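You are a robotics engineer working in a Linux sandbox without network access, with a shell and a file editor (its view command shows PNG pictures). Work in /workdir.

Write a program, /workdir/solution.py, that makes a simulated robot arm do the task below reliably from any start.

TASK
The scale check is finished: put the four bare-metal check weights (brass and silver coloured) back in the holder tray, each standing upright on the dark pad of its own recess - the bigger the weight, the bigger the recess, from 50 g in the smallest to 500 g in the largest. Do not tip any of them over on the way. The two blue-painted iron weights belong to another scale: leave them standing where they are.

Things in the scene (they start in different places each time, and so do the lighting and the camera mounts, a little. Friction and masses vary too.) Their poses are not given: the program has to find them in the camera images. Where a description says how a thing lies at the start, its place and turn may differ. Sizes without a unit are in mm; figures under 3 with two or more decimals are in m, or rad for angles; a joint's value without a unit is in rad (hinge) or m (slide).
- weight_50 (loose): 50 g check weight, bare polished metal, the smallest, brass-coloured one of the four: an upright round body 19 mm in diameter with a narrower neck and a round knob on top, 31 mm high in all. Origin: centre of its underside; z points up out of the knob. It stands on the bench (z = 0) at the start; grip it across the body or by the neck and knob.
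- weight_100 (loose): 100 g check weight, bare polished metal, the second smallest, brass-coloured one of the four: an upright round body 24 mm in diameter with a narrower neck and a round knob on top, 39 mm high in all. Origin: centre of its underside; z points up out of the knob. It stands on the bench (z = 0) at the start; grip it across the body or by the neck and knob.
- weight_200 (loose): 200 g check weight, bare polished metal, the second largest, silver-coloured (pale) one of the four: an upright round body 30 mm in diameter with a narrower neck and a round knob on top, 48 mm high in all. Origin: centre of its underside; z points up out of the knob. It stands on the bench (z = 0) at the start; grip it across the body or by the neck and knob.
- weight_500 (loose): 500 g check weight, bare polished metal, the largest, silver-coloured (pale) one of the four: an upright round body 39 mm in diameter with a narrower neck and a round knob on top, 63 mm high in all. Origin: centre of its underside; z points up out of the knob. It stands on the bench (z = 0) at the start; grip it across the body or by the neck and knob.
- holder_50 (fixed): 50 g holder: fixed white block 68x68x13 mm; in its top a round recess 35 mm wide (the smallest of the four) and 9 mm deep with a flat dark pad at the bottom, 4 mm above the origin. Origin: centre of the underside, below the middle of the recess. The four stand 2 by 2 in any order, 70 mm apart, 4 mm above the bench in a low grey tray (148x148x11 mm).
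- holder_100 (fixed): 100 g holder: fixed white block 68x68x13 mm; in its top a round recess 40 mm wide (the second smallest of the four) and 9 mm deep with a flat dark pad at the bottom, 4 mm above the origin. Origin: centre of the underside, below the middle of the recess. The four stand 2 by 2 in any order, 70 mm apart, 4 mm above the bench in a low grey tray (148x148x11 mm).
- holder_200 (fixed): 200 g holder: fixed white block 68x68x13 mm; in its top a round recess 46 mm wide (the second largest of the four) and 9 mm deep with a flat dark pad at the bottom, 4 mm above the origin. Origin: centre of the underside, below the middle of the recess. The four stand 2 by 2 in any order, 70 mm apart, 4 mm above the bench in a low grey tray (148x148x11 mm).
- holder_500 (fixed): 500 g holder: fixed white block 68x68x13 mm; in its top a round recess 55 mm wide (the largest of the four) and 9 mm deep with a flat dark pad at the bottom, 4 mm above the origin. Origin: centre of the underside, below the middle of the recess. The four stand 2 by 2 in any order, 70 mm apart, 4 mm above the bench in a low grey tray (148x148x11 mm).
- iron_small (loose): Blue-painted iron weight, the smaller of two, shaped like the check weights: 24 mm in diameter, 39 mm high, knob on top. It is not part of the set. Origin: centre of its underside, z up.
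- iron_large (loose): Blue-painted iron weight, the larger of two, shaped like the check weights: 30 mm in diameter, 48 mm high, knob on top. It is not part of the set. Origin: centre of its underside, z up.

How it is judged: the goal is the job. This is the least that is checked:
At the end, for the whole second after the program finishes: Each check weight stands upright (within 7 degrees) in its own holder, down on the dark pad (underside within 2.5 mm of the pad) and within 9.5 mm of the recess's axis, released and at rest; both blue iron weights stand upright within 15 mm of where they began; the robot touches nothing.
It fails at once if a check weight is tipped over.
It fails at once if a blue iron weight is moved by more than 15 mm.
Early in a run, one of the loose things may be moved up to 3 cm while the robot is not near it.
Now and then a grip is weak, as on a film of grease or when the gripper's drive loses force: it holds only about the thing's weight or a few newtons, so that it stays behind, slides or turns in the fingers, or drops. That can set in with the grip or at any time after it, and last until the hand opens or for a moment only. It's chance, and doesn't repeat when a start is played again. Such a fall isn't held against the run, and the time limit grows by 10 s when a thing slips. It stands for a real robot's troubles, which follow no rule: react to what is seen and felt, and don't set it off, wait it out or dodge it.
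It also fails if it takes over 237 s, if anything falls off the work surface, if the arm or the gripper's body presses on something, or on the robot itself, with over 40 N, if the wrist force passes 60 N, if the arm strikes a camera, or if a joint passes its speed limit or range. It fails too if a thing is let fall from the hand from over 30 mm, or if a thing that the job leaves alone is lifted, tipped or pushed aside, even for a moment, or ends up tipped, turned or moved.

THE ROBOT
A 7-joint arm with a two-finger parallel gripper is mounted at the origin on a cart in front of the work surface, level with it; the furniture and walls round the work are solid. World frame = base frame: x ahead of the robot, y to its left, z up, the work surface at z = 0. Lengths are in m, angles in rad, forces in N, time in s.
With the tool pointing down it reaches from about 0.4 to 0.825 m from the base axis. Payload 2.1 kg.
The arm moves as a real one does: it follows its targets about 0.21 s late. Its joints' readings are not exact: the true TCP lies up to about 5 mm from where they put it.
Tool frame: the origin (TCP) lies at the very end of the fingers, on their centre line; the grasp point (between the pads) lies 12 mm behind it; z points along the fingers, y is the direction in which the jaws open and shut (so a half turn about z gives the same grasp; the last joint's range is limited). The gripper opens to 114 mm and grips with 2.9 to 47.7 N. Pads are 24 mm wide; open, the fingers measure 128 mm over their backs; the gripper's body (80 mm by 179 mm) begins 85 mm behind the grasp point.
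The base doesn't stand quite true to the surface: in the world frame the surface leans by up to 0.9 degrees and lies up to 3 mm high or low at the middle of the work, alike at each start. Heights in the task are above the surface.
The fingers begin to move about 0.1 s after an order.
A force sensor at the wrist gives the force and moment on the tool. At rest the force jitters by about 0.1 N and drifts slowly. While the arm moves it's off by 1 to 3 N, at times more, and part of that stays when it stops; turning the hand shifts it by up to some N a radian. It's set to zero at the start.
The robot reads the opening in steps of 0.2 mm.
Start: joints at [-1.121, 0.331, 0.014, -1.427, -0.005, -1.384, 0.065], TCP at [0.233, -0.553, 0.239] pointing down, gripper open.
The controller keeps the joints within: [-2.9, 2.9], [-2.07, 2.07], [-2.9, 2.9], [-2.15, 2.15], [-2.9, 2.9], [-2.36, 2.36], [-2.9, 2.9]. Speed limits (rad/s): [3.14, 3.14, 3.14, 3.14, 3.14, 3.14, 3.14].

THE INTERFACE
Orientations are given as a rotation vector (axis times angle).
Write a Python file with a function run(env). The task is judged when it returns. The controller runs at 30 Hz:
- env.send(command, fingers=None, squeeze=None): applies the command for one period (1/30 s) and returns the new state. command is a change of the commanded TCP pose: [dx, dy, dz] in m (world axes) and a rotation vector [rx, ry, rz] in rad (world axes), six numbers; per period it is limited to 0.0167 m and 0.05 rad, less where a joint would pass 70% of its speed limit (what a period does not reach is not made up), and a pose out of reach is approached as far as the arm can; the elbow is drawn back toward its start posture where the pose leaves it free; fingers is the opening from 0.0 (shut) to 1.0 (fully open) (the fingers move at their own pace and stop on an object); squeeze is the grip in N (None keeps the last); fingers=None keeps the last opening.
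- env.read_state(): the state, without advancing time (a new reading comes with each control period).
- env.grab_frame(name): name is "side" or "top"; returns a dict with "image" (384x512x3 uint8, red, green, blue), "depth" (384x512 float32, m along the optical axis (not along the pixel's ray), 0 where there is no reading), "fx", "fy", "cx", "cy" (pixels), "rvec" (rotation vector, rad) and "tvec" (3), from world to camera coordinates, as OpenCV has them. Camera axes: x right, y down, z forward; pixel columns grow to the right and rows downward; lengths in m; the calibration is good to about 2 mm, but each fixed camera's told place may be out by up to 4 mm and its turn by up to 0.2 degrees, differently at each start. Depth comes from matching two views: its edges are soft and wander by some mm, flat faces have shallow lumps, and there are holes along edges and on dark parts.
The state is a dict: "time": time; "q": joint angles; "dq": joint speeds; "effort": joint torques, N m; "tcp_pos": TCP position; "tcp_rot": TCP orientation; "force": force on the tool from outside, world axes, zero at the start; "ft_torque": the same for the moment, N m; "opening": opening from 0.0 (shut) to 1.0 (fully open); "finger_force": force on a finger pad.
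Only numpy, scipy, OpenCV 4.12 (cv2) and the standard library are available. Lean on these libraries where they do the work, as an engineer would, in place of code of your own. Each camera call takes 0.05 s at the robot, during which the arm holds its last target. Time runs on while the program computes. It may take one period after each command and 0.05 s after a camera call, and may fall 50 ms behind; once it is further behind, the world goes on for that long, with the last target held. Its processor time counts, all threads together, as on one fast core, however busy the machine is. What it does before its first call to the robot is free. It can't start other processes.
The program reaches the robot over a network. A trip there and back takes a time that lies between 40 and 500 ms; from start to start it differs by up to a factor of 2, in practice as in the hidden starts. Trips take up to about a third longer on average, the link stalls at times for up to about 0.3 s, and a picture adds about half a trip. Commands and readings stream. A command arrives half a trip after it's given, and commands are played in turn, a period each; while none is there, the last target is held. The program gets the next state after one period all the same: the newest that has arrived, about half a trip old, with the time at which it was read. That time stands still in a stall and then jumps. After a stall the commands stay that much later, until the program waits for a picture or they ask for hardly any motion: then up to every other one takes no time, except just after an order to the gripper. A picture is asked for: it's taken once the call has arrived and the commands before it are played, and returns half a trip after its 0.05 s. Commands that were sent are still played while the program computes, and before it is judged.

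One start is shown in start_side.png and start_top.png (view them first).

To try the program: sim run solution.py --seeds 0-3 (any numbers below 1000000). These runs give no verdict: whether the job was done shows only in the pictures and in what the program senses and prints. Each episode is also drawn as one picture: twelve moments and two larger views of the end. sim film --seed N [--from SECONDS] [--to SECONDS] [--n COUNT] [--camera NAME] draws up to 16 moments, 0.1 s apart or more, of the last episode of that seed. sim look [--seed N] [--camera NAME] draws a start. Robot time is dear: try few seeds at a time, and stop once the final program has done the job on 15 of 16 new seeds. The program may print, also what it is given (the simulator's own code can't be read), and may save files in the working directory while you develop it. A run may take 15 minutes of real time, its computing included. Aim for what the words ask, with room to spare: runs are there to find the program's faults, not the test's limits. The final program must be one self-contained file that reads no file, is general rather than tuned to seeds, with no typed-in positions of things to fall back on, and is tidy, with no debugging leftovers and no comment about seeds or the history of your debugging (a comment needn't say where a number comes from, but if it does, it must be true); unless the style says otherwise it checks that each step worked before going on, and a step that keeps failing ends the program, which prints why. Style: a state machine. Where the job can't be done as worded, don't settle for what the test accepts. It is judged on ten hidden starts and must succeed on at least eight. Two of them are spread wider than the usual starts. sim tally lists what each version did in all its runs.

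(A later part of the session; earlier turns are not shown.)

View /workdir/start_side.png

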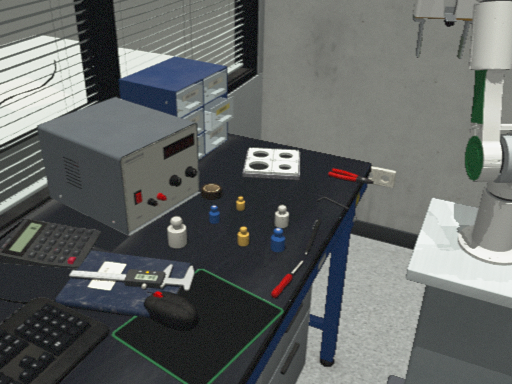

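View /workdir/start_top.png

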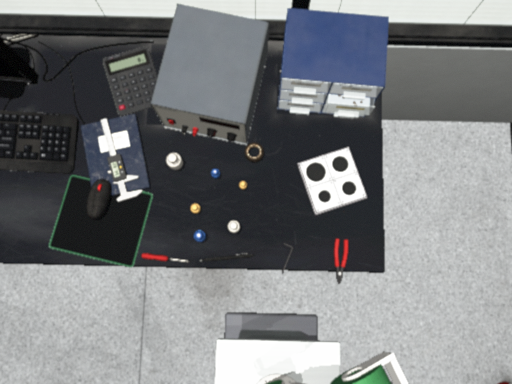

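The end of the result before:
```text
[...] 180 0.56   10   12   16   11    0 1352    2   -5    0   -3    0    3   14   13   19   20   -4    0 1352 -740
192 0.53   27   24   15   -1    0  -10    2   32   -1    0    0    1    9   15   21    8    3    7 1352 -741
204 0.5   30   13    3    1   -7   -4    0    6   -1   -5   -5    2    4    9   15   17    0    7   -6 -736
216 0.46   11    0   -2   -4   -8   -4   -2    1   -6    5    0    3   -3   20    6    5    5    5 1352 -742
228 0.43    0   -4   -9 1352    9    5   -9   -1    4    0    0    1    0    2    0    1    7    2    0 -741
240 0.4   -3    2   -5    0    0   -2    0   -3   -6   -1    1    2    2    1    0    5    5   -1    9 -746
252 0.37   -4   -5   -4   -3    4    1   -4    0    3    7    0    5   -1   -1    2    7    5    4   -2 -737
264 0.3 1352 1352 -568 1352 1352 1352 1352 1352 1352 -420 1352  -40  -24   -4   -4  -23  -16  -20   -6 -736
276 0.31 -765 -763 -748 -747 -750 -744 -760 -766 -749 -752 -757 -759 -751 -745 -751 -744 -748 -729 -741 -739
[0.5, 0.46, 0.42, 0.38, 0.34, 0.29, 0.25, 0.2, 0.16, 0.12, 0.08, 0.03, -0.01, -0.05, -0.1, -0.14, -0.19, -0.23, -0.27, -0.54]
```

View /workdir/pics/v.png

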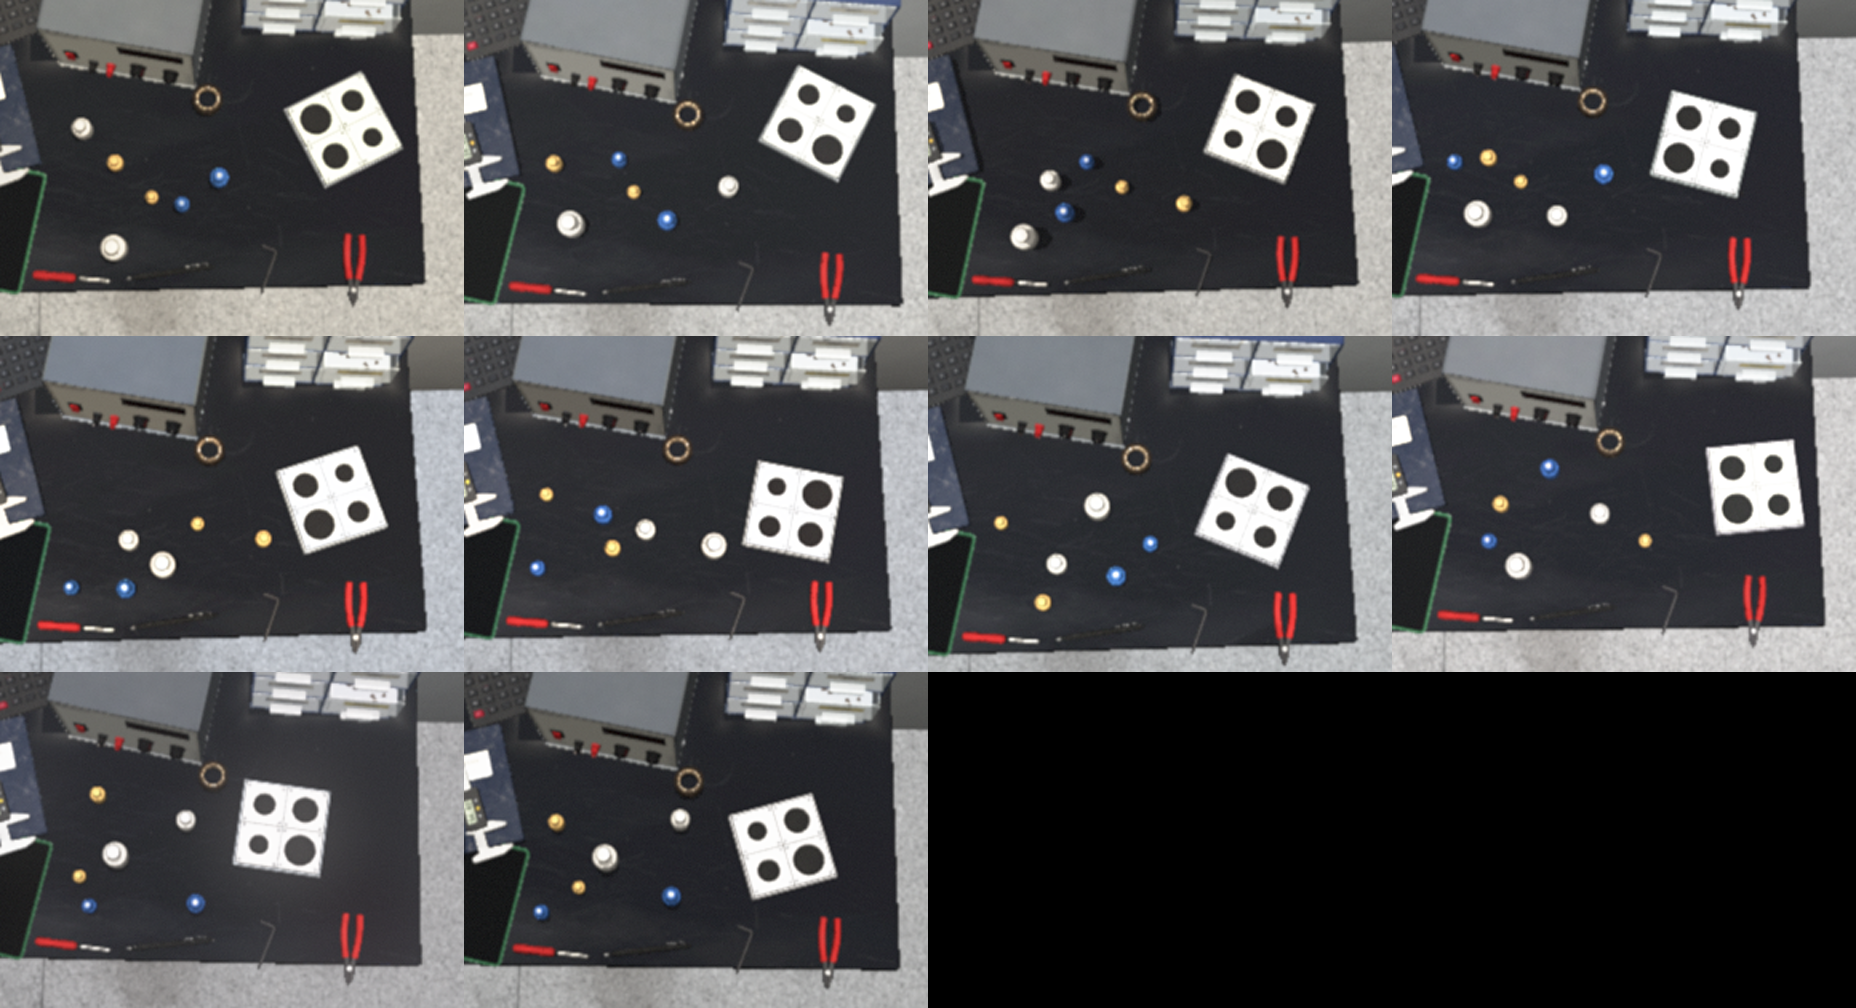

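```bash
cd /workdir; cat > solution.py <<'E'
"""Put the four check weights back in their holder tray.

The top camera finds the bench, the tray and the weights.  The closed fingers then feel
out the largest recess, which ties the camera's coordinates to the arm's.  Each weight is
gripped across its body, carried low on a route round the other things, lowered until it
is felt to stand, released, and checked in a new picture.

All planning is in the bench frame: the camera's world frame, levelled so that the bench
top is z = 0.  Units are m, rad, N and s.
"""
import itertools
from collections import deque, namedtuple

import cv2
import numpy as np
from scipy import ndimage, optimize, sparse
from scipy.sparse.csgraph import dijkstra
from scipy.spatial.transform import Rotation

# `grip` is the fingertips' height above the weight's underside.  It is more than a recess
# is deep, so the fingers stay above the holder.  A body is about as high as it is wide.
Weight = namedtuple("Weight", "name colour width height recess grip squeeze")
CHECK_WEIGHTS = (
    Weight("500 g", "silver", 0.039, 0.063, 0.055, 0.018, 30.0),
    Weight("200 g", "silver", 0.030, 0.048, 0.046, 0.015, 20.0),
    Weight("100 g", "brass", 0.024, 0.039, 0.040, 0.013, 15.0),
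    Weight("50 g", "brass", 0.019, 0.031, 0.035, 0.012, 12.0),
)
IRON_WEIGHTS = (
    Weight("large iron", "blue", 0.030, 0.048, None, None, None),
    Weight("small iron", "blue", 0.024, 0.039, None, None, None),
)
KNOB_RADIUS = 0.3           # as a share of the body's width

PAD_Z, HOLDER_Z = 0.008, 0.017
RECESS_PITCH, TRAY_HALF = 0.070, 0.074

PERIOD = 1 / 30
MAX_OPENING = 0.114
FINGER_HALF_WIDTH, FINGER_THICKNESS = 0.012, 0.007
BODY_ABOVE_TIPS = 0.097
BODY_BOX = ((-0.060, 0.030), (-0.090, 0.090))   # tool x and y; a bracket juts out at -x
REACH = (0.415, 0.80)
JAW_GAP = 0.009             # between each open pad and the weight
TRAVEL_Z = 0.095
CONTACT_FORCE = 3.0
SEAT_TOLERANCE = 0.0065
MAX_TRIES = 4
UP = np.array([0.0, 0.0, 1.0])

Sighting = namedtuple("Sighting", "xy base fit")


class StepFailed(Exception):
    """A step did not do what it should; the message says what."""


def wrap(angle):
    return (angle + np.pi) % (2 * np.pi) - np.pi


def azimuth(xy):
    return np.arctan2(xy[..., 1], xy[..., 0])


def turn2d(angle):
    c, s = np.cos(angle), np.sin(angle)
    return np.array([[c, -s], [s, c]])


def circle(centre, radius, count=24):
    angles = np.linspace(0, 2 * np.pi, count, endpoint=False)
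    return centre + radius * np.c_[np.cos(angles), np.sin(angles)]


def at_height(xy, z):
    xy = np.asarray(xy, float)
    return np.concatenate([xy, np.broadcast_to(z, xy.shape[:-1])[..., None]], axis=-1)


def disc(radius):
    size = 2 * int(np.ceil(radius)) + 1
    y, x = np.indices((size, size)) - size // 2
    return (np.hypot(x, y) <= radius).astype(np.uint8)


# ------------------------------------------------------------------------------ seeing

class Bench:
    """The bench frame, as a rotation and an origin in the world frame."""

    def __init__(self, rotation=Rotation.identity(), origin=np.zeros(3)):
        self.rotation, self.origin = rotation, origin

    def levelled(self, points):
        """The frame of the dominant plane among `points`, which are in this frame."""
        design = at_height(points[:, :2], 1.0)
        plane = np.zeros(3)
        for band in (0.020, 0.010, 0.006, 0.005, 0.005):
            near = np.abs(points[:, 2] - design @ plane) < band
            if near.sum() < 1000:
                raise StepFailed("the bench top is not in the depth picture")
            plane = np.linalg.lstsq(design[near], points[near, 2], rcond=None)[0]
        tilt = Rotation.from_rotvec([plane[1], -plane[0], 0.0])
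        return Bench(self.rotation * tilt, self.origin + self.rotation.apply(plane[2] * UP))


class View:
    """Several frames of one camera, averaged and referred to the bench frame."""

    def __init__(self, frames, bench):
        frame = frames[0]
        self.focal = np.array([frame["fx"], frame["fy"]])
        self.centre = np.array([frame["cx"], frame["cy"]])
        camera = Rotation.from_rotvec(frame["rvec"])
        self.rotation = (camera * bench.rotation).as_matrix()
        self.eye = -(camera.apply(bench.origin) + frame["tvec"]) @ self.rotation
        self.image = np.mean([f["image"] for f in frames], axis=0, dtype=np.float32)
        depths = np.array([f["depth"] for f in frames])
        readings = (depths > 0).sum(axis=0)
        self.valid = readings > 0
        nearest = ndimage.distance_transform_edt(~self.valid, return_distances=False,
                                                 return_indices=True)
        depth = (depths.sum(axis=0) / np.maximum(readings, 1))[tuple(nearest)]
        depth = cv2.medianBlur(depth.astype(np.float32), 3)
        rows, cols = np.indices(depth.shape)
        self.points = self.eye + self.rays(np.dstack([cols, rows])) * depth[..., None]
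        self.height = self.points[..., 2]
        radius = np.hypot(self.points[..., 0], self.points[..., 1])
        self.on_bench = ((radius > REACH[0] - 0.07) & (radius < REACH[1] + 0.05)
                         & (self.points[..., 0] > 0) & (np.abs(self.height - 0.035) < 0.06))

    def rays(self, pixels):
        return at_height((pixels - self.centre) / self.focal, 1.0) @ self.rotation

    def project(self, points):
        local = (points - self.eye) @ self.rotation.T
        return local[..., :2] / local[..., 2:] * self.focal + self.centre

    def unproject(self, pixel, z):
        ray = self.rays(np.asarray(pixel, float))
        return (self.eye + ray * (z - self.eye[2]) / ray[2])[:2]

    def pixel_size(self, point):
        return ((point - self.eye) @ self.rotation[2]) / self.focal[0]

    def fill(self, *shapes):
        """Mask of the pixels inside the convex hull of any of the 3-D point sets."""
        mask = np.zeros(self.height.shape, np.uint8)
        for shape in shapes:
            hull = cv2.convexHull(self.project(shape).astype(np.float32))[:, 0]
            low = np.clip(np.floor(hull.min(axis=0)), 0, mask.shape[::-1]).astype(int)
            high = np.clip(np.ceil(hull.max(axis=0)) + 1, 0, mask.shape[::-1]).astype(int)
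            cols, rows = np.meshgrid(np.arange(low[0], high[0]), np.arange(low[1], high[1]))
            edges = np.roll(hull, -1, axis=0) - hull
            side = (edges[:, 0] * (rows[..., None] - hull[:, 1])
                    - edges[:, 1] * (cols[..., None] - hull[:, 0]))
            mask[rows, cols] |= (side >= 0).all(axis=-1)
        return mask > 0


class Tray:
    """The tray's pose and which recess is whose, from a view of the empty tray."""

    def __init__(self, view):
        grey = view.image.mean(axis=2)
        self.white = np.percentile(grey[view.on_bench], 99)
        self.dark = np.median(grey[view.on_bench])
        holes = self._round_holes(view, grey > (self.white + self.dark) / 2)
        fits = [self._fit(four) for four in itertools.combinations(holes, 4)]
        error, self.centre, self.angle, centres = min(fits, key=lambda fit: fit[0],
                                                      default=(np.inf, None, None, None))
        if error > 0.007:
            raise StepFailed("no tray with four empty recesses is in view")
        self.recess = dict(zip(CHECK_WEIGHTS, centres))
        corners = TRAY_HALF * np.array([[1, 1], [1, -1], [-1, -1], [-1, 1]])
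        self.corners = self.centre + corners @ turn2d(self.angle).T
        outline = view.fill(np.r_[at_height(self.corners, 0), at_height(self.corners, HOLDER_Z)])
        pale = outline & (grey > self.dark + 0.3 * (self.white - self.dark))
        self.pale_pixels = cv2.dilate(pale.astype(np.uint8), disc(1)) > 0

    @staticmethod
    def _round_holes(view, bright):
        """(width, centre) of the round dark patches that bright pixels enclose, widest first."""
        count, labels, stats, centroids = cv2.connectedComponentsWithStats(
            (~bright).astype(np.uint8), connectivity=4)
        z, holes = (PAD_Z + HOLDER_Z) / 2, []
        for (_, _, cols, rows, area), centroid in zip(stats[1:], centroids[1:]):
            if area < 40 or not view.on_bench[int(centroid[1]), int(centroid[0])]:
                continue
            xy = view.unproject(centroid, z)
            across = np.sqrt(4 * area / np.pi)
            width = across * view.pixel_size(at_height(xy, z))
            if 0.025 < width < 0.062 and max(cols, rows) < 1.3 * across:
                holes.append((width, xy))
        return sorted(holes, key=lambda hole: -hole[0])

    @staticmethod
    def _fit(holes):
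        """Fit the square of recesses to four holes: (error, centre, angle, recess centres)."""
        widths, seen = (np.array(column) for column in zip(*holes))
        centre = seen.mean(axis=0)
        bearings = azimuth(seen - centre)
        diagonal = np.angle(np.exp(4j * bearings).sum()) / 4
        bearings = diagonal + np.round((bearings - diagonal) / (np.pi / 2)) * np.pi / 2
        centres = centre + RECESS_PITCH / np.sqrt(2) * np.c_[np.cos(bearings), np.sin(bearings)]
        error = max(np.abs(centres - seen).max(),
                    np.abs(widths - [w.recess for w in CHECK_WEIGHTS]).max())
        return error, centre, diagonal + np.pi / 4, centres

    def covers(self, xy, margin=0.0):
        local = (xy - self.centre) @ turn2d(self.angle)
        return np.abs(local).max(axis=-1) < TRAY_HALF + margin

    def support(self, xy, weight):
        """Height of what a weight standing at `xy` stands on."""
        for owner, centre in self.recess.items():
            if np.linalg.norm(xy - centre) < (owner.recess - weight.width) / 2 + 0.003:
                return PAD_Z
        return HOLDER_Z if self.covers(xy) else 0.0


def colour_masks(view, tray):
    red, _, blue = np.moveaxis(view.image, 2, 0)
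    top = view.image.max(axis=2)
    span = tray.white - tray.dark
    warmth = (red - blue) / np.maximum(top, 1)
    bright = top > tray.dark + 0.35 * span
    # Silver looks like the white holders, so in front of them only its height tells.
    apart = ~tray.pale_pixels | (view.height > HOLDER_Z + 0.011)
    return {"brass": bright & (warmth > 0.25),
            "silver": bright & (np.abs(warmth) <= 0.25) & apart,
            "blue": (top > tray.dark + 0.12 * span) & (warmth < -0.35)}


def blobs(view, mask):
    """Masks of the weight-sized patches in `mask` that rise above the bench."""
    mask = cv2.morphologyEx((mask & view.on_bench).astype(np.uint8), cv2.MORPH_OPEN, disc(1))
    count, labels, stats, _ = cv2.connectedComponentsWithStats(mask, connectivity=4)
    for label in range(1, count):
        if 20 < stats[label, cv2.CC_STAT_AREA] < 600:
            blob = labels == label
            if view.height[blob].max() > 0.012:
                yield ndimage.binary_fill_holes(blob)


def centroid(mask):
    moments = cv2.moments(mask.astype(np.uint8), binaryImage=True)
    return np.array([moments["m10"], moments["m01"]]) / max(moments["m00"], 1)


def standing_outline(view, weight, xy, base):
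    rim = circle(xy, weight.width / 2)
    knob = KNOB_RADIUS * weight.width
    return view.fill(np.r_[at_height(rim, base), at_height(rim, base + weight.width)],
                     at_height(circle(xy, knob), base + weight.height - knob))


def fit_standing(view, tray, weight, blob):
    """Place the upright weight so that its outline covers `blob`; `fit` is their overlap."""
    seen = centroid(blob)
    xy = view.unproject(seen, weight.width / 2)
    for _ in range(2):
        base = tray.support(xy, weight)
        outline = standing_outline(view, weight, xy, base)
        xy = xy + view.unproject(seen, base) - view.unproject(centroid(outline), base)
    outline = standing_outline(view, weight, xy, base)
    rise = (view.height[blob].max() - base) / weight.height
    overlap = (outline & blob).sum() / (outline | blob).sum()
    return Sighting(xy, base, overlap if 0.55 < rise < 1.3 else 0.0)


def find_weights(view, tray):
    """A sighting of each weight that is seen standing."""
    found = {}
    for colour, mask in colour_masks(view, tray).items():
        kinds = [w for w in CHECK_WEIGHTS + IRON_WEIGHTS if w.colour == colour]
        patches = list(blobs(view, mask))
        fits = [[fit_standing(view, tray, w, blob) for blob in patches] for w in kinds]
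        scores = np.array([[s.fit for s in row] for row in fits]).reshape(len(kinds), -1)
        for i, j in zip(*optimize.linear_sum_assignment(scores, maximize=True)):
            if scores[i, j] > 0.55:
                found[kinds[i]] = fits[i][j]
    return found


# ---------------------------------------------------------------------------- planning

class Obstacles:
    """A height map of the fixed clutter, with the tray and the weights drawn in."""
    CELL = 0.004
    LOW, SHAPE = np.array([0.2, -0.7]), (200, 350)

    def __init__(self, view, tray, sightings, arm_azimuth):
        self.xy = self.LOW + self.CELL * np.moveaxis(np.indices(self.SHAPE), 0, -1)
        points = view.points[view.valid & (view.height > 0.009) & (view.height < 0.6)]
        keep = np.abs(wrap(azimuth(points) - arm_azimuth)) > 0.3
        keep &= np.hypot(points[:, 0], points[:, 1]) > 0.3
        keep &= ~tray.covers(points[:, :2], 0.008) | (points[:, 2] > 0.04)
        for weight, seen in sightings.items():
            keep &= np.linalg.norm(points[:, :2] - seen.xy, axis=1) > weight.width / 2 + 0.014
        cells = self.cell(points[keep, :2])
        self.fixed = np.where(tray.covers(self.xy), HOLDER_Z, 0.0)
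        np.maximum.at(self.fixed, cells, points[keep, 2])
        self.update(sightings)

    def cell(self, xy):
        index = np.round((xy - self.LOW) / self.CELL).astype(int)
        return tuple(np.clip(index, 0, np.array(self.SHAPE) - 1).T)

    def update(self, sightings, without=None):
        self.map = self.fixed.copy()
        for weight, seen in sightings.items():
            if weight != without:
                inside = np.linalg.norm(self.xy - seen.xy, axis=-1) < weight.width / 2 + 0.001
                self.map[inside] = seen.base + weight.height
        self.points = at_height(self.xy, self.map)[self.map > 0]

    def _gaps(self, xy, yaw, box):
        """Nearby obstacles' heights, and their distances from a box in the tool's frame."""
        near = self.points[np.abs(self.points[:, :2] - xy).max(axis=1) < 0.15]
        local = (near[:, :2] - xy) @ turn2d(yaw)
        low, high = np.transpose(box)
        outside = np.maximum(np.maximum(low - local, local - high), 0)
        return near[:, 2], np.linalg.norm(outside, axis=1)

    @staticmethod
    def _finger_box(opening):
        back = opening / 2 + FINGER_THICKNESS
        return (-FINGER_HALF_WIDTH, FINGER_HALF_WIDTH), (-back, back)

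    def best_yaw(self, tips, opening, preferred):
        """The roomiest yaw for the hand at `tips`, and the least clearance it leaves."""
        options = []
        for yaw in azimuth(tips) + np.radians(np.arange(-120, 121, 5)):
            heights, gaps = self._gaps(tips[:2], yaw, self._finger_box(opening))
            fingers = gaps[heights > tips[2] - 0.002].min(initial=0.018)
            heights, gaps = self._gaps(tips[:2], yaw, BODY_BOX)
            body = gaps[heights > tips[2] + BODY_ABOVE_TIPS - 0.015].min(initial=0.028) - 0.010
            room = min(fingers, body)
            options.append((room + 0.2 * (fingers + body) - 0.002 * abs(yaw - preferred),
                            yaw, room))
        return max(options)[1:]

    def body_floor(self, xy, yaw):
        """The lowest fingertip height at which the gripper's body clears everything."""
        heights, gaps = self._gaps(xy, yaw, BODY_BOX)
        return heights[gaps < 0.012].max(initial=0.0) + 0.015 - BODY_ABOVE_TIPS

    def ground(self, radius):
        """The height map as met by a round thing of this radius."""
        return cv2.dilate(self.map, disc(radius / self.CELL))

    def route(self, start, goal, ground):
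        """A smooth path that keeps to open bench where it can, and within reach."""
        tall = ndimage.distance_transform_edt(self.map < BODY_ABOVE_TIPS) * self.CELL < 0.115
        radius = np.linalg.norm(self.xy, axis=-1)
        cost = (1 + ndimage.gaussian_filter(ground, 1.5) / 0.003 + 3 * tall
                + 50 * ((radius < REACH[0] + 0.01) | (radius > REACH[1])))[::2, ::2]
        ids = np.arange(cost.size).reshape(cost.shape)
        links = ((ids[:-1], ids[1:], 1), (ids[:, :-1], ids[:, 1:], 1),
                 (ids[:-1, :-1], ids[1:, 1:], 2 ** 0.5), (ids[:-1, 1:], ids[1:, :-1], 2 ** 0.5))
        a, b = (np.concatenate([link[k].ravel() for link in links]) for k in (0, 1))
        steps = np.concatenate([np.full(link[0].size, link[2]) for link in links])
        graph = sparse.csr_matrix((steps * (cost.flat[a] + cost.flat[b]), (a, b)),
                                  shape=(cost.size, cost.size))
        node, last = (ids[tuple(np.array(self.cell(xy)) // 2)] for xy in (start, goal))
        towards = dijkstra(graph, directed=False, indices=last, return_predecessors=True)[1]
        nodes = []
        while node != last:
            node = towards[node]
            nodes.append(node)
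        path = np.vstack([start, self.xy[::2, ::2].reshape(-1, 2)[nodes[:-1]], goal])
        path = np.pad(path, ((6, 6), (0, 0)), mode="edge")
        return ndimage.gaussian_filter1d(path, 1.5, axis=0, mode="nearest")

    def carry_path(self, weight, start, goal):
        """Poses (x, y, z, yaw) for carrying `weight`, and which of them are over open bench.

        The fingertips stay higher than the weight is tall, so that they pass over it,
        should it slide out of them.
        """
        radius = np.hypot(weight.width / 2 + FINGER_THICKNESS, FINGER_HALF_WIDTH) + 0.007
        ground = self.ground(radius)
        xy = self.route(start[:2], goal[:2], ground)
        along = np.r_[0, np.cumsum(np.linalg.norm(np.diff(xy, axis=0), axis=1) + 1e-6)]
        yaw = start[3] + (goal[3] - start[3]) * along / along[-1]
        below = ground[self.cell(xy)]
        z = np.maximum(below + weight.height + 0.006,
                       [self.body_floor(*pose) for pose in zip(xy, yaw)])
        apart = np.abs(along[:, None] - along)
        z = (z - 0.7 * np.maximum(apart - 0.02, 0)).max(axis=1)
        return np.c_[xy, ndimage.gaussian_filter1d(z, 1.0, mode="nearest"), yaw], below == 0

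    def travel_height(self, start, goal):
        """A fingertip height at which the empty hand can go straight between two poses."""
        poses = np.linspace(start, goal, 25)
        fingers = self.ground(0.05)[self.cell(poses[:, :2])].max() + 0.02
        return max(TRAVEL_Z, fingers, *(self.body_floor(p[:2], p[3]) for p in poses))


# ------------------------------------------------------------------------------ moving

class Arm:
    """Moves the downward-pointing hand by poses (x, y, z, yaw) in the bench frame."""
    YAW_LENGTH = 0.15       # a turn of 1 rad is given the time of a move this long

    def __init__(self, env, bench):
        self.env, self.bench = env, bench
        self.offset = np.zeros(3)       # the arm's reading less the camera's, for one point
        self.state = env.read_state()
        self.trail = deque(maxlen=60)
        self.target = self.pose

    @property
    def time(self):
        return self.state["time"]

    @property
    def attitude(self):
        return self.bench.rotation.inv() * Rotation.from_rotvec(self.state["tcp_rot"])

    @property
    def pose(self):
        position = self.bench.rotation.inv().apply(self.state["tcp_pos"] - self.bench.origin)
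        heading = azimuth(self.attitude.apply([1, 0, 0]))
        radial = azimuth(position)
        return np.r_[position - self.offset, radial + wrap(heading - radial)]

    @property
    def opening(self):
        return self.state["opening"] * MAX_OPENING

    def send(self, step=np.zeros(4), tilt=np.zeros(3), opening=None, squeeze=None):
        command = self.bench.rotation.apply([step[:3], tilt + step[3] * UP]).ravel()
        fingers = None if opening is None else min(opening / MAX_OPENING, 1.0)
        self.state = self.env.send(command, fingers, squeeze)
        self.target = self.target + step
        if not self.trail or self.time > self.trail[-1][0]:
            self.trail.append((self.time, self.state["tcp_pos"], self.state["force"],
                               self.opening))

    def recent(self, seconds, column):
        """One column of the readings that span the last `seconds`."""
        rows = list(self.trail)
        first = max(np.searchsorted([row[0] for row in rows], self.time - seconds) - 1, 0)
        return np.array([row[column] for row in rows[first:]])

    def still(self, seconds, within):
        return np.ptp(self.recent(seconds, 1), axis=0).max() < within

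    def wait(self, seconds):
        end = self.time + seconds
        while self.time < end:
            self.send()

    def follow(self, poses, speed, accel=0.5, stop=None):
        """Run through `poses` from rest to rest.  Brakes and returns False once `stop()`."""
        poses = np.vstack([self.target, poses])
        legs = np.linalg.norm(np.diff(poses, axis=0) * [1, 1, 1, self.YAW_LENGTH], axis=1)
        along = np.r_[0, np.cumsum(legs + 1e-9)]
        done, rate, stopped = 0.0, 0.0, False
        while done < along[-1]:
            stopped = stopped or (stop is not None and stop())
            if stopped:
                rate -= 2 * accel * PERIOD
                if rate <= 0:
                    break
            else:
                rate = min(speed, rate + accel * PERIOD, np.sqrt(2 * accel * (along[-1] - done)))
            done += rate * PERIOD
            self.send(np.array([np.interp(done, along, axis) for axis in poses.T]) - self.target)
        return not stopped

    def level(self):
        """Stand the resting hand square to the bench."""
        tilt = np.cross(self.attitude.apply(UP), -UP)
        for _ in range(6):
            self.send(tilt=tilt / 6)

    def settle(self, tolerance=0.0015, stop=None):
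        """Wait until the hand rests at its target, making up any error that remains."""
        goal = self.target.copy()
        for _ in range(4):
            began = self.time
            while True:
                self.send()
                if stop is not None and stop():
                    return False
                error = np.abs(goal - self.pose) * [1, 1, 1, 0.05]
                waited = self.time - began
                if error.max() < tolerance and waited > 0.3 and self.still(0.15, tolerance / 2):
                    return True
                if waited > 3.5 or (waited > 1.5 and self.still(0.4, 0.0003)):
                    break
            if error.max() > 0.03:
                break
            self.target = self.pose
            self.follow([goal], 0.03)
        self.target = self.pose
        raise StepFailed(f"the hand stays {error.max() * 1000:.0f} mm short of its target")

    def feel(self, direction, distance, speed, stop=None):
        """Creep along `direction`; returns the pose at contact, or None if there is none.

        The target never leads the last reading by more than a short way, which bounds the
        force however late the readings are.  On contact that lead is taken back at once.
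        """
        direction = np.r_[direction, 0.0]
        world = self.bench.rotation.apply(direction[:3])
        rest = np.median(self.recent(0.2, 2), axis=0)
        lead = 0.002 + 0.55 * speed
        moved, moving = 0.0, self.time
        while self.time < moving + 1.2:
            behind = (self.target - self.pose) @ direction
            pushed = (rest - self.recent(0.03, 2)) @ world
            touched = pushed.min() > CONTACT_FORCE
            if touched or (stop is not None and stop()):
                pose = self.pose
                self.send(-max(behind, 0.0) * direction)
                return pose if touched else None
            if moved >= distance and behind < 0.001:
                break
            step = min(speed * PERIOD, distance - moved) if behind < lead else 0.0
            moved += step
            self.send(step * direction)
            if step > 0:
                moving = self.time
        return None

    def set_fingers(self, opening, squeeze=None, speed=0.05):
        """Move the fingers gently, and return the opening at which they come to rest."""
        start = self.opening
        count = int(abs(opening - start) / speed / PERIOD) + 1
        for between in np.linspace(start, opening, count + 1)[1:]:
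            self.send(opening=between, squeeze=squeeze)
        began = self.time
        while self.time < began + 2.0:
            self.send()
            rested = np.ptp(self.recent(0.25, 3)) < 0.0003 and abs(self.opening - start) > 0.001
            if abs(self.opening - opening) < 0.001 or rested:
                break
        return self.opening


# --------------------------------------------------------------------- the state machine

class Job:
    """Each state is a method that returns the next state, or None when the job is done."""

    def __init__(self, env):
        self.env = env
        self.bench = self.tray = self.obstacles = self.arm = self.lookout = None
        self.sightings = {}
        self.calibrated = False
        self.weight = None                  # the one being worked on
        self.held_at = None                 # the opening at which it was gripped
        self.path = self.open_bench = None
        self.tries = dict.fromkeys(CHECK_WEIGHTS, 0)

    def run(self):
        state, failures = self.survey, 0
        while state is not None:
            try:
                state = state()
            except StepFailed as error:
                failures += 1
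                self.say(f"{state.__name__} failed: {error}")
                if failures >= MAX_TRIES or state == self.give_up:
                    self.say("giving up: the job is not done")
                    return
                state = self.recover if self.arm else self.survey

    def say(self, text):
        print(f"[{self.env.read_state()['time']:5.1f} s] {text}")

    def frames(self, count):
        return [self.env.grab_frame("top") for _ in range(count)]

    def travel(self, xy, yaw, opening=None):
        """Take the empty hand up, then over everything to above `xy`."""
        arm = self.arm
        start, goal = arm.target.copy(), np.r_[xy, 0.0, yaw]
        goal[2] = self.obstacles.travel_height(start, goal)
        if start[2] < goal[2]:
            start[2] = goal[2]
            arm.follow([start], 0.12)
            arm.wait(0.15)
        arm.send(opening=opening)
        arm.follow([goal], 0.22)

    def lower_to(self, z, speed):
        self.arm.follow([np.r_[self.arm.target[:2], z, self.arm.target[3]]], speed, accel=0.3)

    def slipped(self):
        return abs(self.arm.opening - self.held_at) > 0.0015

    def empty(self):
        return self.arm.opening < 0.003

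    # -- states

    def survey(self):
        """Find the bench, the tray, the weights and the clutter."""
        frames = self.frames(4)
        view = View(frames, Bench())
        bench = Bench().levelled(view.points[view.on_bench])
        view = View(frames, bench)
        tray = Tray(view)
        work = np.vstack([tray.corners] + [s.xy for s in find_weights(view, tray).values()])
        around = view.fill(at_height(np.vstack([circle(xy, 0.05) for xy in work]), 0.0))
        self.bench = bench.levelled(view.points[around & view.on_bench])
        view = View(frames, self.bench)
        self.tray = Tray(view)
        self.sightings = find_weights(view, self.tray)
        self.require_all_seen()
        self.arm = Arm(self.env, self.bench)
        self.obstacles = Obstacles(view, self.tray, self.sightings, azimuth(self.arm.pose))
        aside = azimuth(work).min() - 0.25
        self.lookout = 0.5 * np.array([np.cos(aside), np.sin(aside)])
        self.arm.level()
        return self.calibrate

    def require_all_seen(self):
        missing = [w.name for w in CHECK_WEIGHTS + IRON_WEIGHTS if w not in self.sightings]
        if missing:
            raise StepFailed("not seen standing: " + ", ".join(missing))

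    def calibrate(self):
        """Feel for the pad and the wall of the largest recess with the closed fingers."""
        arm, largest = self.arm, CHECK_WEIGHTS[0]
        centre = self.tray.recess[largest]
        yaw, _ = self.obstacles.best_yaw(at_height(centre, PAD_Z), 0.03, azimuth(centre))
        self.travel(centre, yaw, opening=0.0)
        self.lower_to(0.05, 0.1)
        arm.settle(0.004)
        self.lower_to(HOLDER_Z + 0.008, 0.04)
        arm.settle()
        pad = arm.feel(-UP, 0.032, 0.007)
        if pad is None:
            raise StepFailed("no pad was felt in the largest recess")
        middle = pad + [0, 0, 0.004, 0]
        half = (FINGER_HALF_WIDTH, FINGER_THICKNESS)
        for k, axis in enumerate(turn2d(yaw).T):
            play = np.sqrt((largest.recess / 2) ** 2 - half[1 - k] ** 2) - half[k]
            axis = np.r_[axis, 0.0, 0.0]
            start, walls = middle, []
            for side in (axis, -axis):
                arm.follow([start], 0.04)
                arm.settle(0.002)
                wall = arm.feel(side[:3], 2 * play, 0.007)
                if wall is None:
                    raise StepFailed("no wall was felt in the largest recess")
                walls.append((wall - middle) @ axis)
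                start = middle + (walls[0] - 1.25 * play) * axis
            middle = middle + np.mean(walls) * axis
            self.say(f"DBG chord {(walls[0]-walls[1])*1e3:.1f} want {2e3*play:.1f}")
        if abs(walls[0] - walls[1] - 2 * play) > 0.005:
            raise StepFailed("the recess does not feel as wide as it should")
        arm.follow([middle], 0.04)
        correction = np.r_[middle[:2] - centre, pad[2] - PAD_Z]
        arm.offset = arm.offset + correction
        arm.target[:3] -= correction
        self.calibrated = True
        self.say(f"arm reading less camera reading: {np.round(arm.offset * 1000, 1)} mm")
        return self.look

    def look(self):
        """Step aside, see where everything stands now, and choose the next weight."""
        self.travel(self.lookout, azimuth(self.lookout))
        self.arm.wait(0.2)
        self.sightings = find_weights(View(self.frames(3), self.bench), self.tray)
        for w, s in self.sightings.items(): self.say(f"DBG {w.name} {np.round(s.xy*1e3,1)} {s.base} {s.fit:.2f} {np.round((s.xy-self.tray.recess[w])*1e3,1) if w.recess and s.base else ''}")
        self.require_all_seen()
        self.obstacles.update(self.sightings)
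        left = [w for w in CHECK_WEIGHTS if np.linalg.norm(
            self.sightings[w].xy - self.tray.recess[w]) > SEAT_TOLERANCE]
        if not left:
            self.say("done: all four check weights stand in their recesses")
            return None
        self.weight = max(left, key=self.priority)
        self.tries[self.weight] += 1
        return self.pick if self.tries[self.weight] <= MAX_TRIES else self.give_up

    def priority(self, weight):
        """Clear the tray of strays first; then the biggest that the hand has room for."""
        return self.sightings[weight].base > 0, min(self.grasp(weight)[1], 0.008), weight.width

    def grasp(self, weight):
        """The pose for gripping `weight`, and the clearance it leaves."""
        seen = self.sightings[weight]
        self.obstacles.update(self.sightings, without=weight)
        tips = at_height(seen.xy, seen.base + weight.grip)
        between = (azimuth(seen.xy) + azimuth(self.tray.recess[weight])) / 2
        yaw, room = self.obstacles.best_yaw(tips, weight.width + 2 * JAW_GAP, between)
        return np.r_[tips, yaw], room

    def pick(self):
        arm, weight = self.arm, self.weight
        pose, room = self.grasp(weight)
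        if room < 0.002:
            raise StepFailed(f"no room for the hand at the {weight.name} weight")
        self.say(f"DBG pick {weight.name} {pose.round(3)} room {room:.3f}")
        self.obstacles.update(self.sightings)
        self.travel(pose[:2], pose[3], opening=weight.width + 2 * JAW_GAP)
        self.obstacles.update(self.sightings, without=weight)
        arm.settle(0.002)
        self.lower_to(pose[2], 0.06)
        arm.settle(0.001)
        self.held_at = arm.set_fingers(weight.width - 0.012, weight.squeeze)
        self.say(f"DBG held {self.held_at*1e3:.1f} err {np.round((arm.pose-pose)*1e3,1)} q4 {arm.state['q'][3]:.2f} ff {arm.state['finger_force']:.1f}")
        if abs(self.held_at - weight.width) > 0.003:
            self.say(f"the fingers did not close on the {weight.name} weight's body")
            return self.release
        arm.send(opening=0.0)
        return self.lift

    def lift(self):
        arm, weight = self.arm, self.weight
        tips = at_height(self.tray.recess[weight], PAD_Z + weight.grip)
        yaw, _ = self.obstacles.best_yaw(tips, weight.width + 2 * JAW_GAP, arm.target[3])
        self.path, self.open_bench = self.obstacles.carry_path(weight, arm.target,
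                                                               np.r_[tips, yaw])
        self.say(f"DBG path z {self.path[:,2].min():.3f} {self.path[:,2].max():.3f} yaw {yaw:.2f}")
        arm.follow(self.path[:1], 0.05, accel=0.15)
        arm.settle(0.004)
        if self.slipped():
            self.say(f"the {weight.name} weight slipped as it was lifted")
            return self.set_down(self.sightings[weight].base)
        return self.carry

    def carry(self):
        arm = self.arm
        if arm.follow(self.path, 0.11, accel=0.25, stop=self.slipped) and \
                arm.settle(stop=self.slipped):
            return self.place
        self.say(f"the {self.weight.name} weight slipped on the way")
        return self.rescue

    def rescue(self):
        """The weight has fallen, or hangs by its knob and is put down at the first chance."""
        arm = self.arm
        arm.settle(0.004)
        here = np.linalg.norm(self.path - arm.target, axis=1).argmin()
        free = here + np.flatnonzero(self.open_bench[here:])
        end = free[0] if len(free) else len(self.path) - 1
        if not self.empty():
            arm.follow(self.path[here:end + 1], 0.06, accel=0.15, stop=self.empty)
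            arm.settle(stop=self.empty)
        return self.set_down(0.0 if len(free) else PAD_Z)

    def place(self):
        return self.set_down(PAD_Z)

    def set_down(self, base):
        """Lower the weight until it is felt to stand on the surface at height `base`."""
        arm, weight = self.arm, self.weight
        contact = None
        for level, speed in ((weight.grip + 0.006, 0.014), (weight.grip - 0.004, 0.006)):
            if contact is None and not self.empty():
                contact = arm.feel(-UP, arm.target[2] - base - level, speed, stop=self.empty)
        self.say(f"DBG contact {None if contact is None else round((contact[2]-base-weight.grip)*1e3,1)} err {np.round((arm.pose[:2]-self.tray.recess[weight])*1e3,1)} open {arm.opening*1e3:.1f}")
        if self.empty():
            self.say(f"the {weight.name} weight is no longer in the hand")
            self.held_at = None
            return self.look
        arm.wait(0.3)
        return self.release

    def release(self):
        wanted = self.weight.width + 2 * JAW_GAP
        if self.arm.set_fingers(wanted) < wanted - 0.004:
            raise StepFailed("the fingers did not open")
        self.held_at = None
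        return self.look

    def recover(self):
        """After a failed step: put down what is held, then carry on from a new look."""
        if self.held_at is not None:
            return self.set_down(self.tray.support(self.arm.pose[:2], self.weight))
        return self.look if self.calibrated else self.calibrate

    def give_up(self):
        raise StepFailed(f"the {self.weight.name} weight is not seated after {MAX_TRIES} tries")


def run(env):
    Job(env).run()
E
cat > off.py <<'E'
import pickle,glob,time,numpy as np,cv2
import solution as S
class Env:
    def __init__(s,fr): s.fr=[f for n,f in fr if n=='top']; s.i=0
    def grab_frame(s,n): s.i+=1; return s.fr[s.i%len(s.fr)]
    def read_state(s): return dict(time=0,tcp_pos=np.array([.233,-.553,.239]),tcp_rot=np.array([-2.6135,1.734,0]),opening=1,force=np.zeros(3))
    def send(s,*a): return s.read_state()
T=[]
for p in sorted(glob.glob('data/c*.pkl')):
    e=Env(pickle.load(open(p,'rb'))); j=S.Job(e); t=time.time(); j.survey()
    v=S.View(j.frames(3),j.bench); g=v.image.mean(2)
    print(p,round(time.time()-t,2),j.bench.rotation.as_rotvec(degrees=True).round(2),(j.bench.origin[2]+j.bench.rotation.apply([.5,0,0])[2]).round(4),[round(h[0]*1e3,1) for h in j.tray._round_holes(v,g>(j.tray.white+j.tray.dark)/2)],j.tray.white,j.tray.dark)
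    print('   ',[(w.name,round(float(s.fit),2),int(np.linalg.norm(s.xy)*1e3)) for w,s in j.sightings.items()])
    print('   ',{c:len(list(S.blobs(v,m))) for c,m in S.colour_masks(v,j.tray).items()})
    im=cv2.applyColorMap(np.clip(np.sqrt(j.obstacles.map/.25)*255,0,255).astype('u1'),cv2.COLORMAP_TURBO); im=cv2.resize(im,None,fx=3,fy=3,interpolation=0)
    o=[]
    for w in S.CHECK_WEIGHTS:
        t=time.time();pose,room=j.grasp(w); tips=S.at_height(j.tray.recess[w],.008+w.grip); yaw,r2=j.obstacles.best_yaw(tips,w.width+.018,pose[3])
        path,ob=j.obstacles.carry_path(w,pose,np.r_[tips,yaw]); o.append((round(room*1e3),round(r2*1e3),round(path[:,2].max()*1e3),round(time.time()-t,2)))
        cv2.polylines(im,[(((path[:,:2]-j.obstacles.LOW)/.004+.5)*3)[:,::-1].astype('i4')],False,(255,255,255))
        j.sightings[w]=S.Sighting(tips[:2],.008,1)
    print('   ',o)
    T.append(im[90:450,220:790][::-1,::-1])
T+=[T[0]*0]*2
cv2.imwrite('pics/v.png',np.vstack([np.hstack(T[i:i+3]) for i in (0,3,6,9)]))
E
python3 off.py
```

View /workdir/pics/v.png

```text
data/c0.pkl 0.55 [-0.59  0.03  0.  ] -0.0026 [np.float64(51.2), np.float64(42.0), np.float64(35.9), np.float64(31.2)] 254.0 41.833332
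    [('100 g', 0.94, 587), ('50 g', 0.94, 511), ('500 g', 0.94, 462), ('200 g', 0.9, 664), ('large iron', 0.87, 514), ('small iron', 0.86, 483)]
    {'brass': 5, 'silver': 14, 'blue': 2}
    [(18, 18, 86, 0.2), (18, 18, 71, 0.21), (18, 18, 62, 0.22), (18, 18, 54, 0.19)]
data/c1.pkl 0.46 [-0.59 -0.12  0.  ] 0.0012 [np.float64(50.1), np.float64(41.1), np.float64(34.8), np.float64(29.7)] 255.0 46.333332
    [('100 g', 0.92, 637), ('50 g', 0.82, 543), ('500 g', 0.96, 534), ('200 g', 0.92, 526), ('large iron', 0.87, 482), ('small iron', 0.84, 602)]
    {'brass': 5, 'silver': 11, 'blue': 2}
    [(18, 18, 86, 0.2), (18, 18, 71, 0.18), (18, 18, 62, 0.23), (18, 18, 54, 0.22)]
data/c28025.pkl 0.45 [-0.59 -0.03 -0.  ] 0.004 [np.float64(50.2), np.float64(41.3), np.float64(34.9), np.float64(30.4)] 254.66667 40.583332
    [('100 g', 0.99, 479), ('50 g', 0.94, 522), ('500 g', 0.89, 512), ('200 g', 0.9, 574), ('large iron', 0.92, 514), ('small iron', 0.91, 580)]
    {'brass': 6, 'silver': 9, 'blue': 2}
    [(18, 18, 86, 0.21), (18, 18, 71, 0.21), (18, 18, 62, 0.2), (18, 18, 54, 0.18)]
data/c29158.pkl 0.38 [-0.64 -0.48  0.  ] -0.0029 [np.float64(50.4), np.float64(41.0), np.float64(35.1), np.float64(30.9)] 255.0 44.75
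    [('100 g', 0.92, 609), ('50 g', 0.81, 551), ('500 g', 0.93, 533), ('200 g', 0.88, 478), ('large iron', 0.85, 529), ('small iron', 0.71, 626)]
    {'brass': 5, 'silver': 8, 'blue': 2}
    [(18, 18, 117, 0.18), (18, 18, 71, 0.18), (18, 18, 62, 0.22), (18, 18, 54, 0.19)]
data/c29694.pkl 0.4 [-0.66 -0.03  0.  ] 0.0016 [np.float64(50.3), np.float64(41.7), np.float64(35.5), np.float64(30.5)] 255.0 45.666668
    [('100 g', 0.85, 490), ('50 g', 0.8, 528), ('500 g', 0.93, 476), ('200 g', 0.9, 537), ('large iron', 0.91, 467), ('small iron', 0.89, 518)]
    {'brass': 5, 'silver': 8, 'blue': 2}
    [(18, 18, 86, 0.2), (18, 18, 71, 0.19), (18, 18, 62, 0.19), (18, 18, 54, 0.22)]
data/c42866.pkl 0.39 [-0.77  0.06  0.  ] -0.0048 [np.float64(50.2), np.float64(41.3), np.float64(35.3), np.float64(30.0)] 255.0 47.333332
    [('100 g', 0.86, 512), ('50 g', 0.85, 646), ('500 g', 0.93, 477), ('200 g', 0.88, 523), ('large iron', 0.9, 571), ('small iron', 0.7, 543)]
    {'brass': 5, 'silver': 9, 'blue': 2}
    [(18, 18, 86, 0.2), (18, 18, 71, 0.21), (18, 18, 62, 0.19), (18, 18, 54, 0.21)]
data/c44573.pkl 0.36 [-0.54  0.21 -0.  ] -0.0027 [np.float64(50.2), np.float64(41.6), np.float64(35.5), np.float64(30.7)] 255.0 46.75
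    [('100 g', 0.84, 469), ('50 g', 0.9, 618), ('500 g', 0.95, 579), ('200 g', 0.93, 513), ('large iron', 0.81, 459), ('small iron', 0.8, 500)]
    {'brass': 4, 'silver': 8, 'blue': 2}
    [(18, 18, 86, 0.19), (18, 18, 71, 0.21), (18, 18, 62, 0.19), (18, 18, 54, 0.19)]
data/c54655.pkl 0.43 [-0.82 -0.02  0.  ] -0.0 [np.float64(50.4), np.float64(41.4), np.float64(35.4), np.float64(29.8)] 255.0 47.75
    [('100 g', 0.93, 600), ('50 g', 0.8, 476), ('500 g', 0.94, 491), ('200 g', 0.93, 531), ('large iron', 0.82, 625), ('small iron', 0.84, 553)]
    {'brass': 5, 'silver': 13, 'blue': 2}
    [(18, 18, 100, 0.2), (18, 18, 71, 0.19), (18, 18, 62, 0.22), (18, 18, 54, 0.21)]
data/c61944.pkl 0.43 [-0.76 -0.04 -0.  ] -0.0008 [np.float64(51.8), np.float64(42.6), np.float64(36.1), np.float64(31.5)] 251.75 54.333332
    [('100 g', 0.83, 668), ('50 g', 0.9, 554), ('500 g', 0.94, 559), ('200 g', 0.86, 580), ('large iron', 0.88, 439), ('small iron', 0.68, 500)]
    {'brass': 4, 'silver': 10, 'blue': 2}
    [(18, 18, 86, 0.22), (18, 18, 71, 0.23), (18, 18, 62, 0.23), (18, 18, 54, 0.2)]
data/c66786.pkl 0.41 [-0.85  0.1   0.  ] 0.0016 [np.float64(51.6), np.float64(42.5), np.float64(36.3), np.float64(31.2)] 253.16667 39.166668
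    [('100 g', 0.94, 652), ('50 g', 0.88, 534), ('500 g', 0.89, 561), ('200 g', 0.93, 591), ('large iron', 0.87, 464), ('small iron', 0.69, 530)]
    {'brass': 4, 'silver': 7, 'blue': 2}
    [(18, 18, 86, 0.21), (18, 18, 71, 0.2), (18, 18, 62, 0.22), (18, 18, 54, 0.2)]
```

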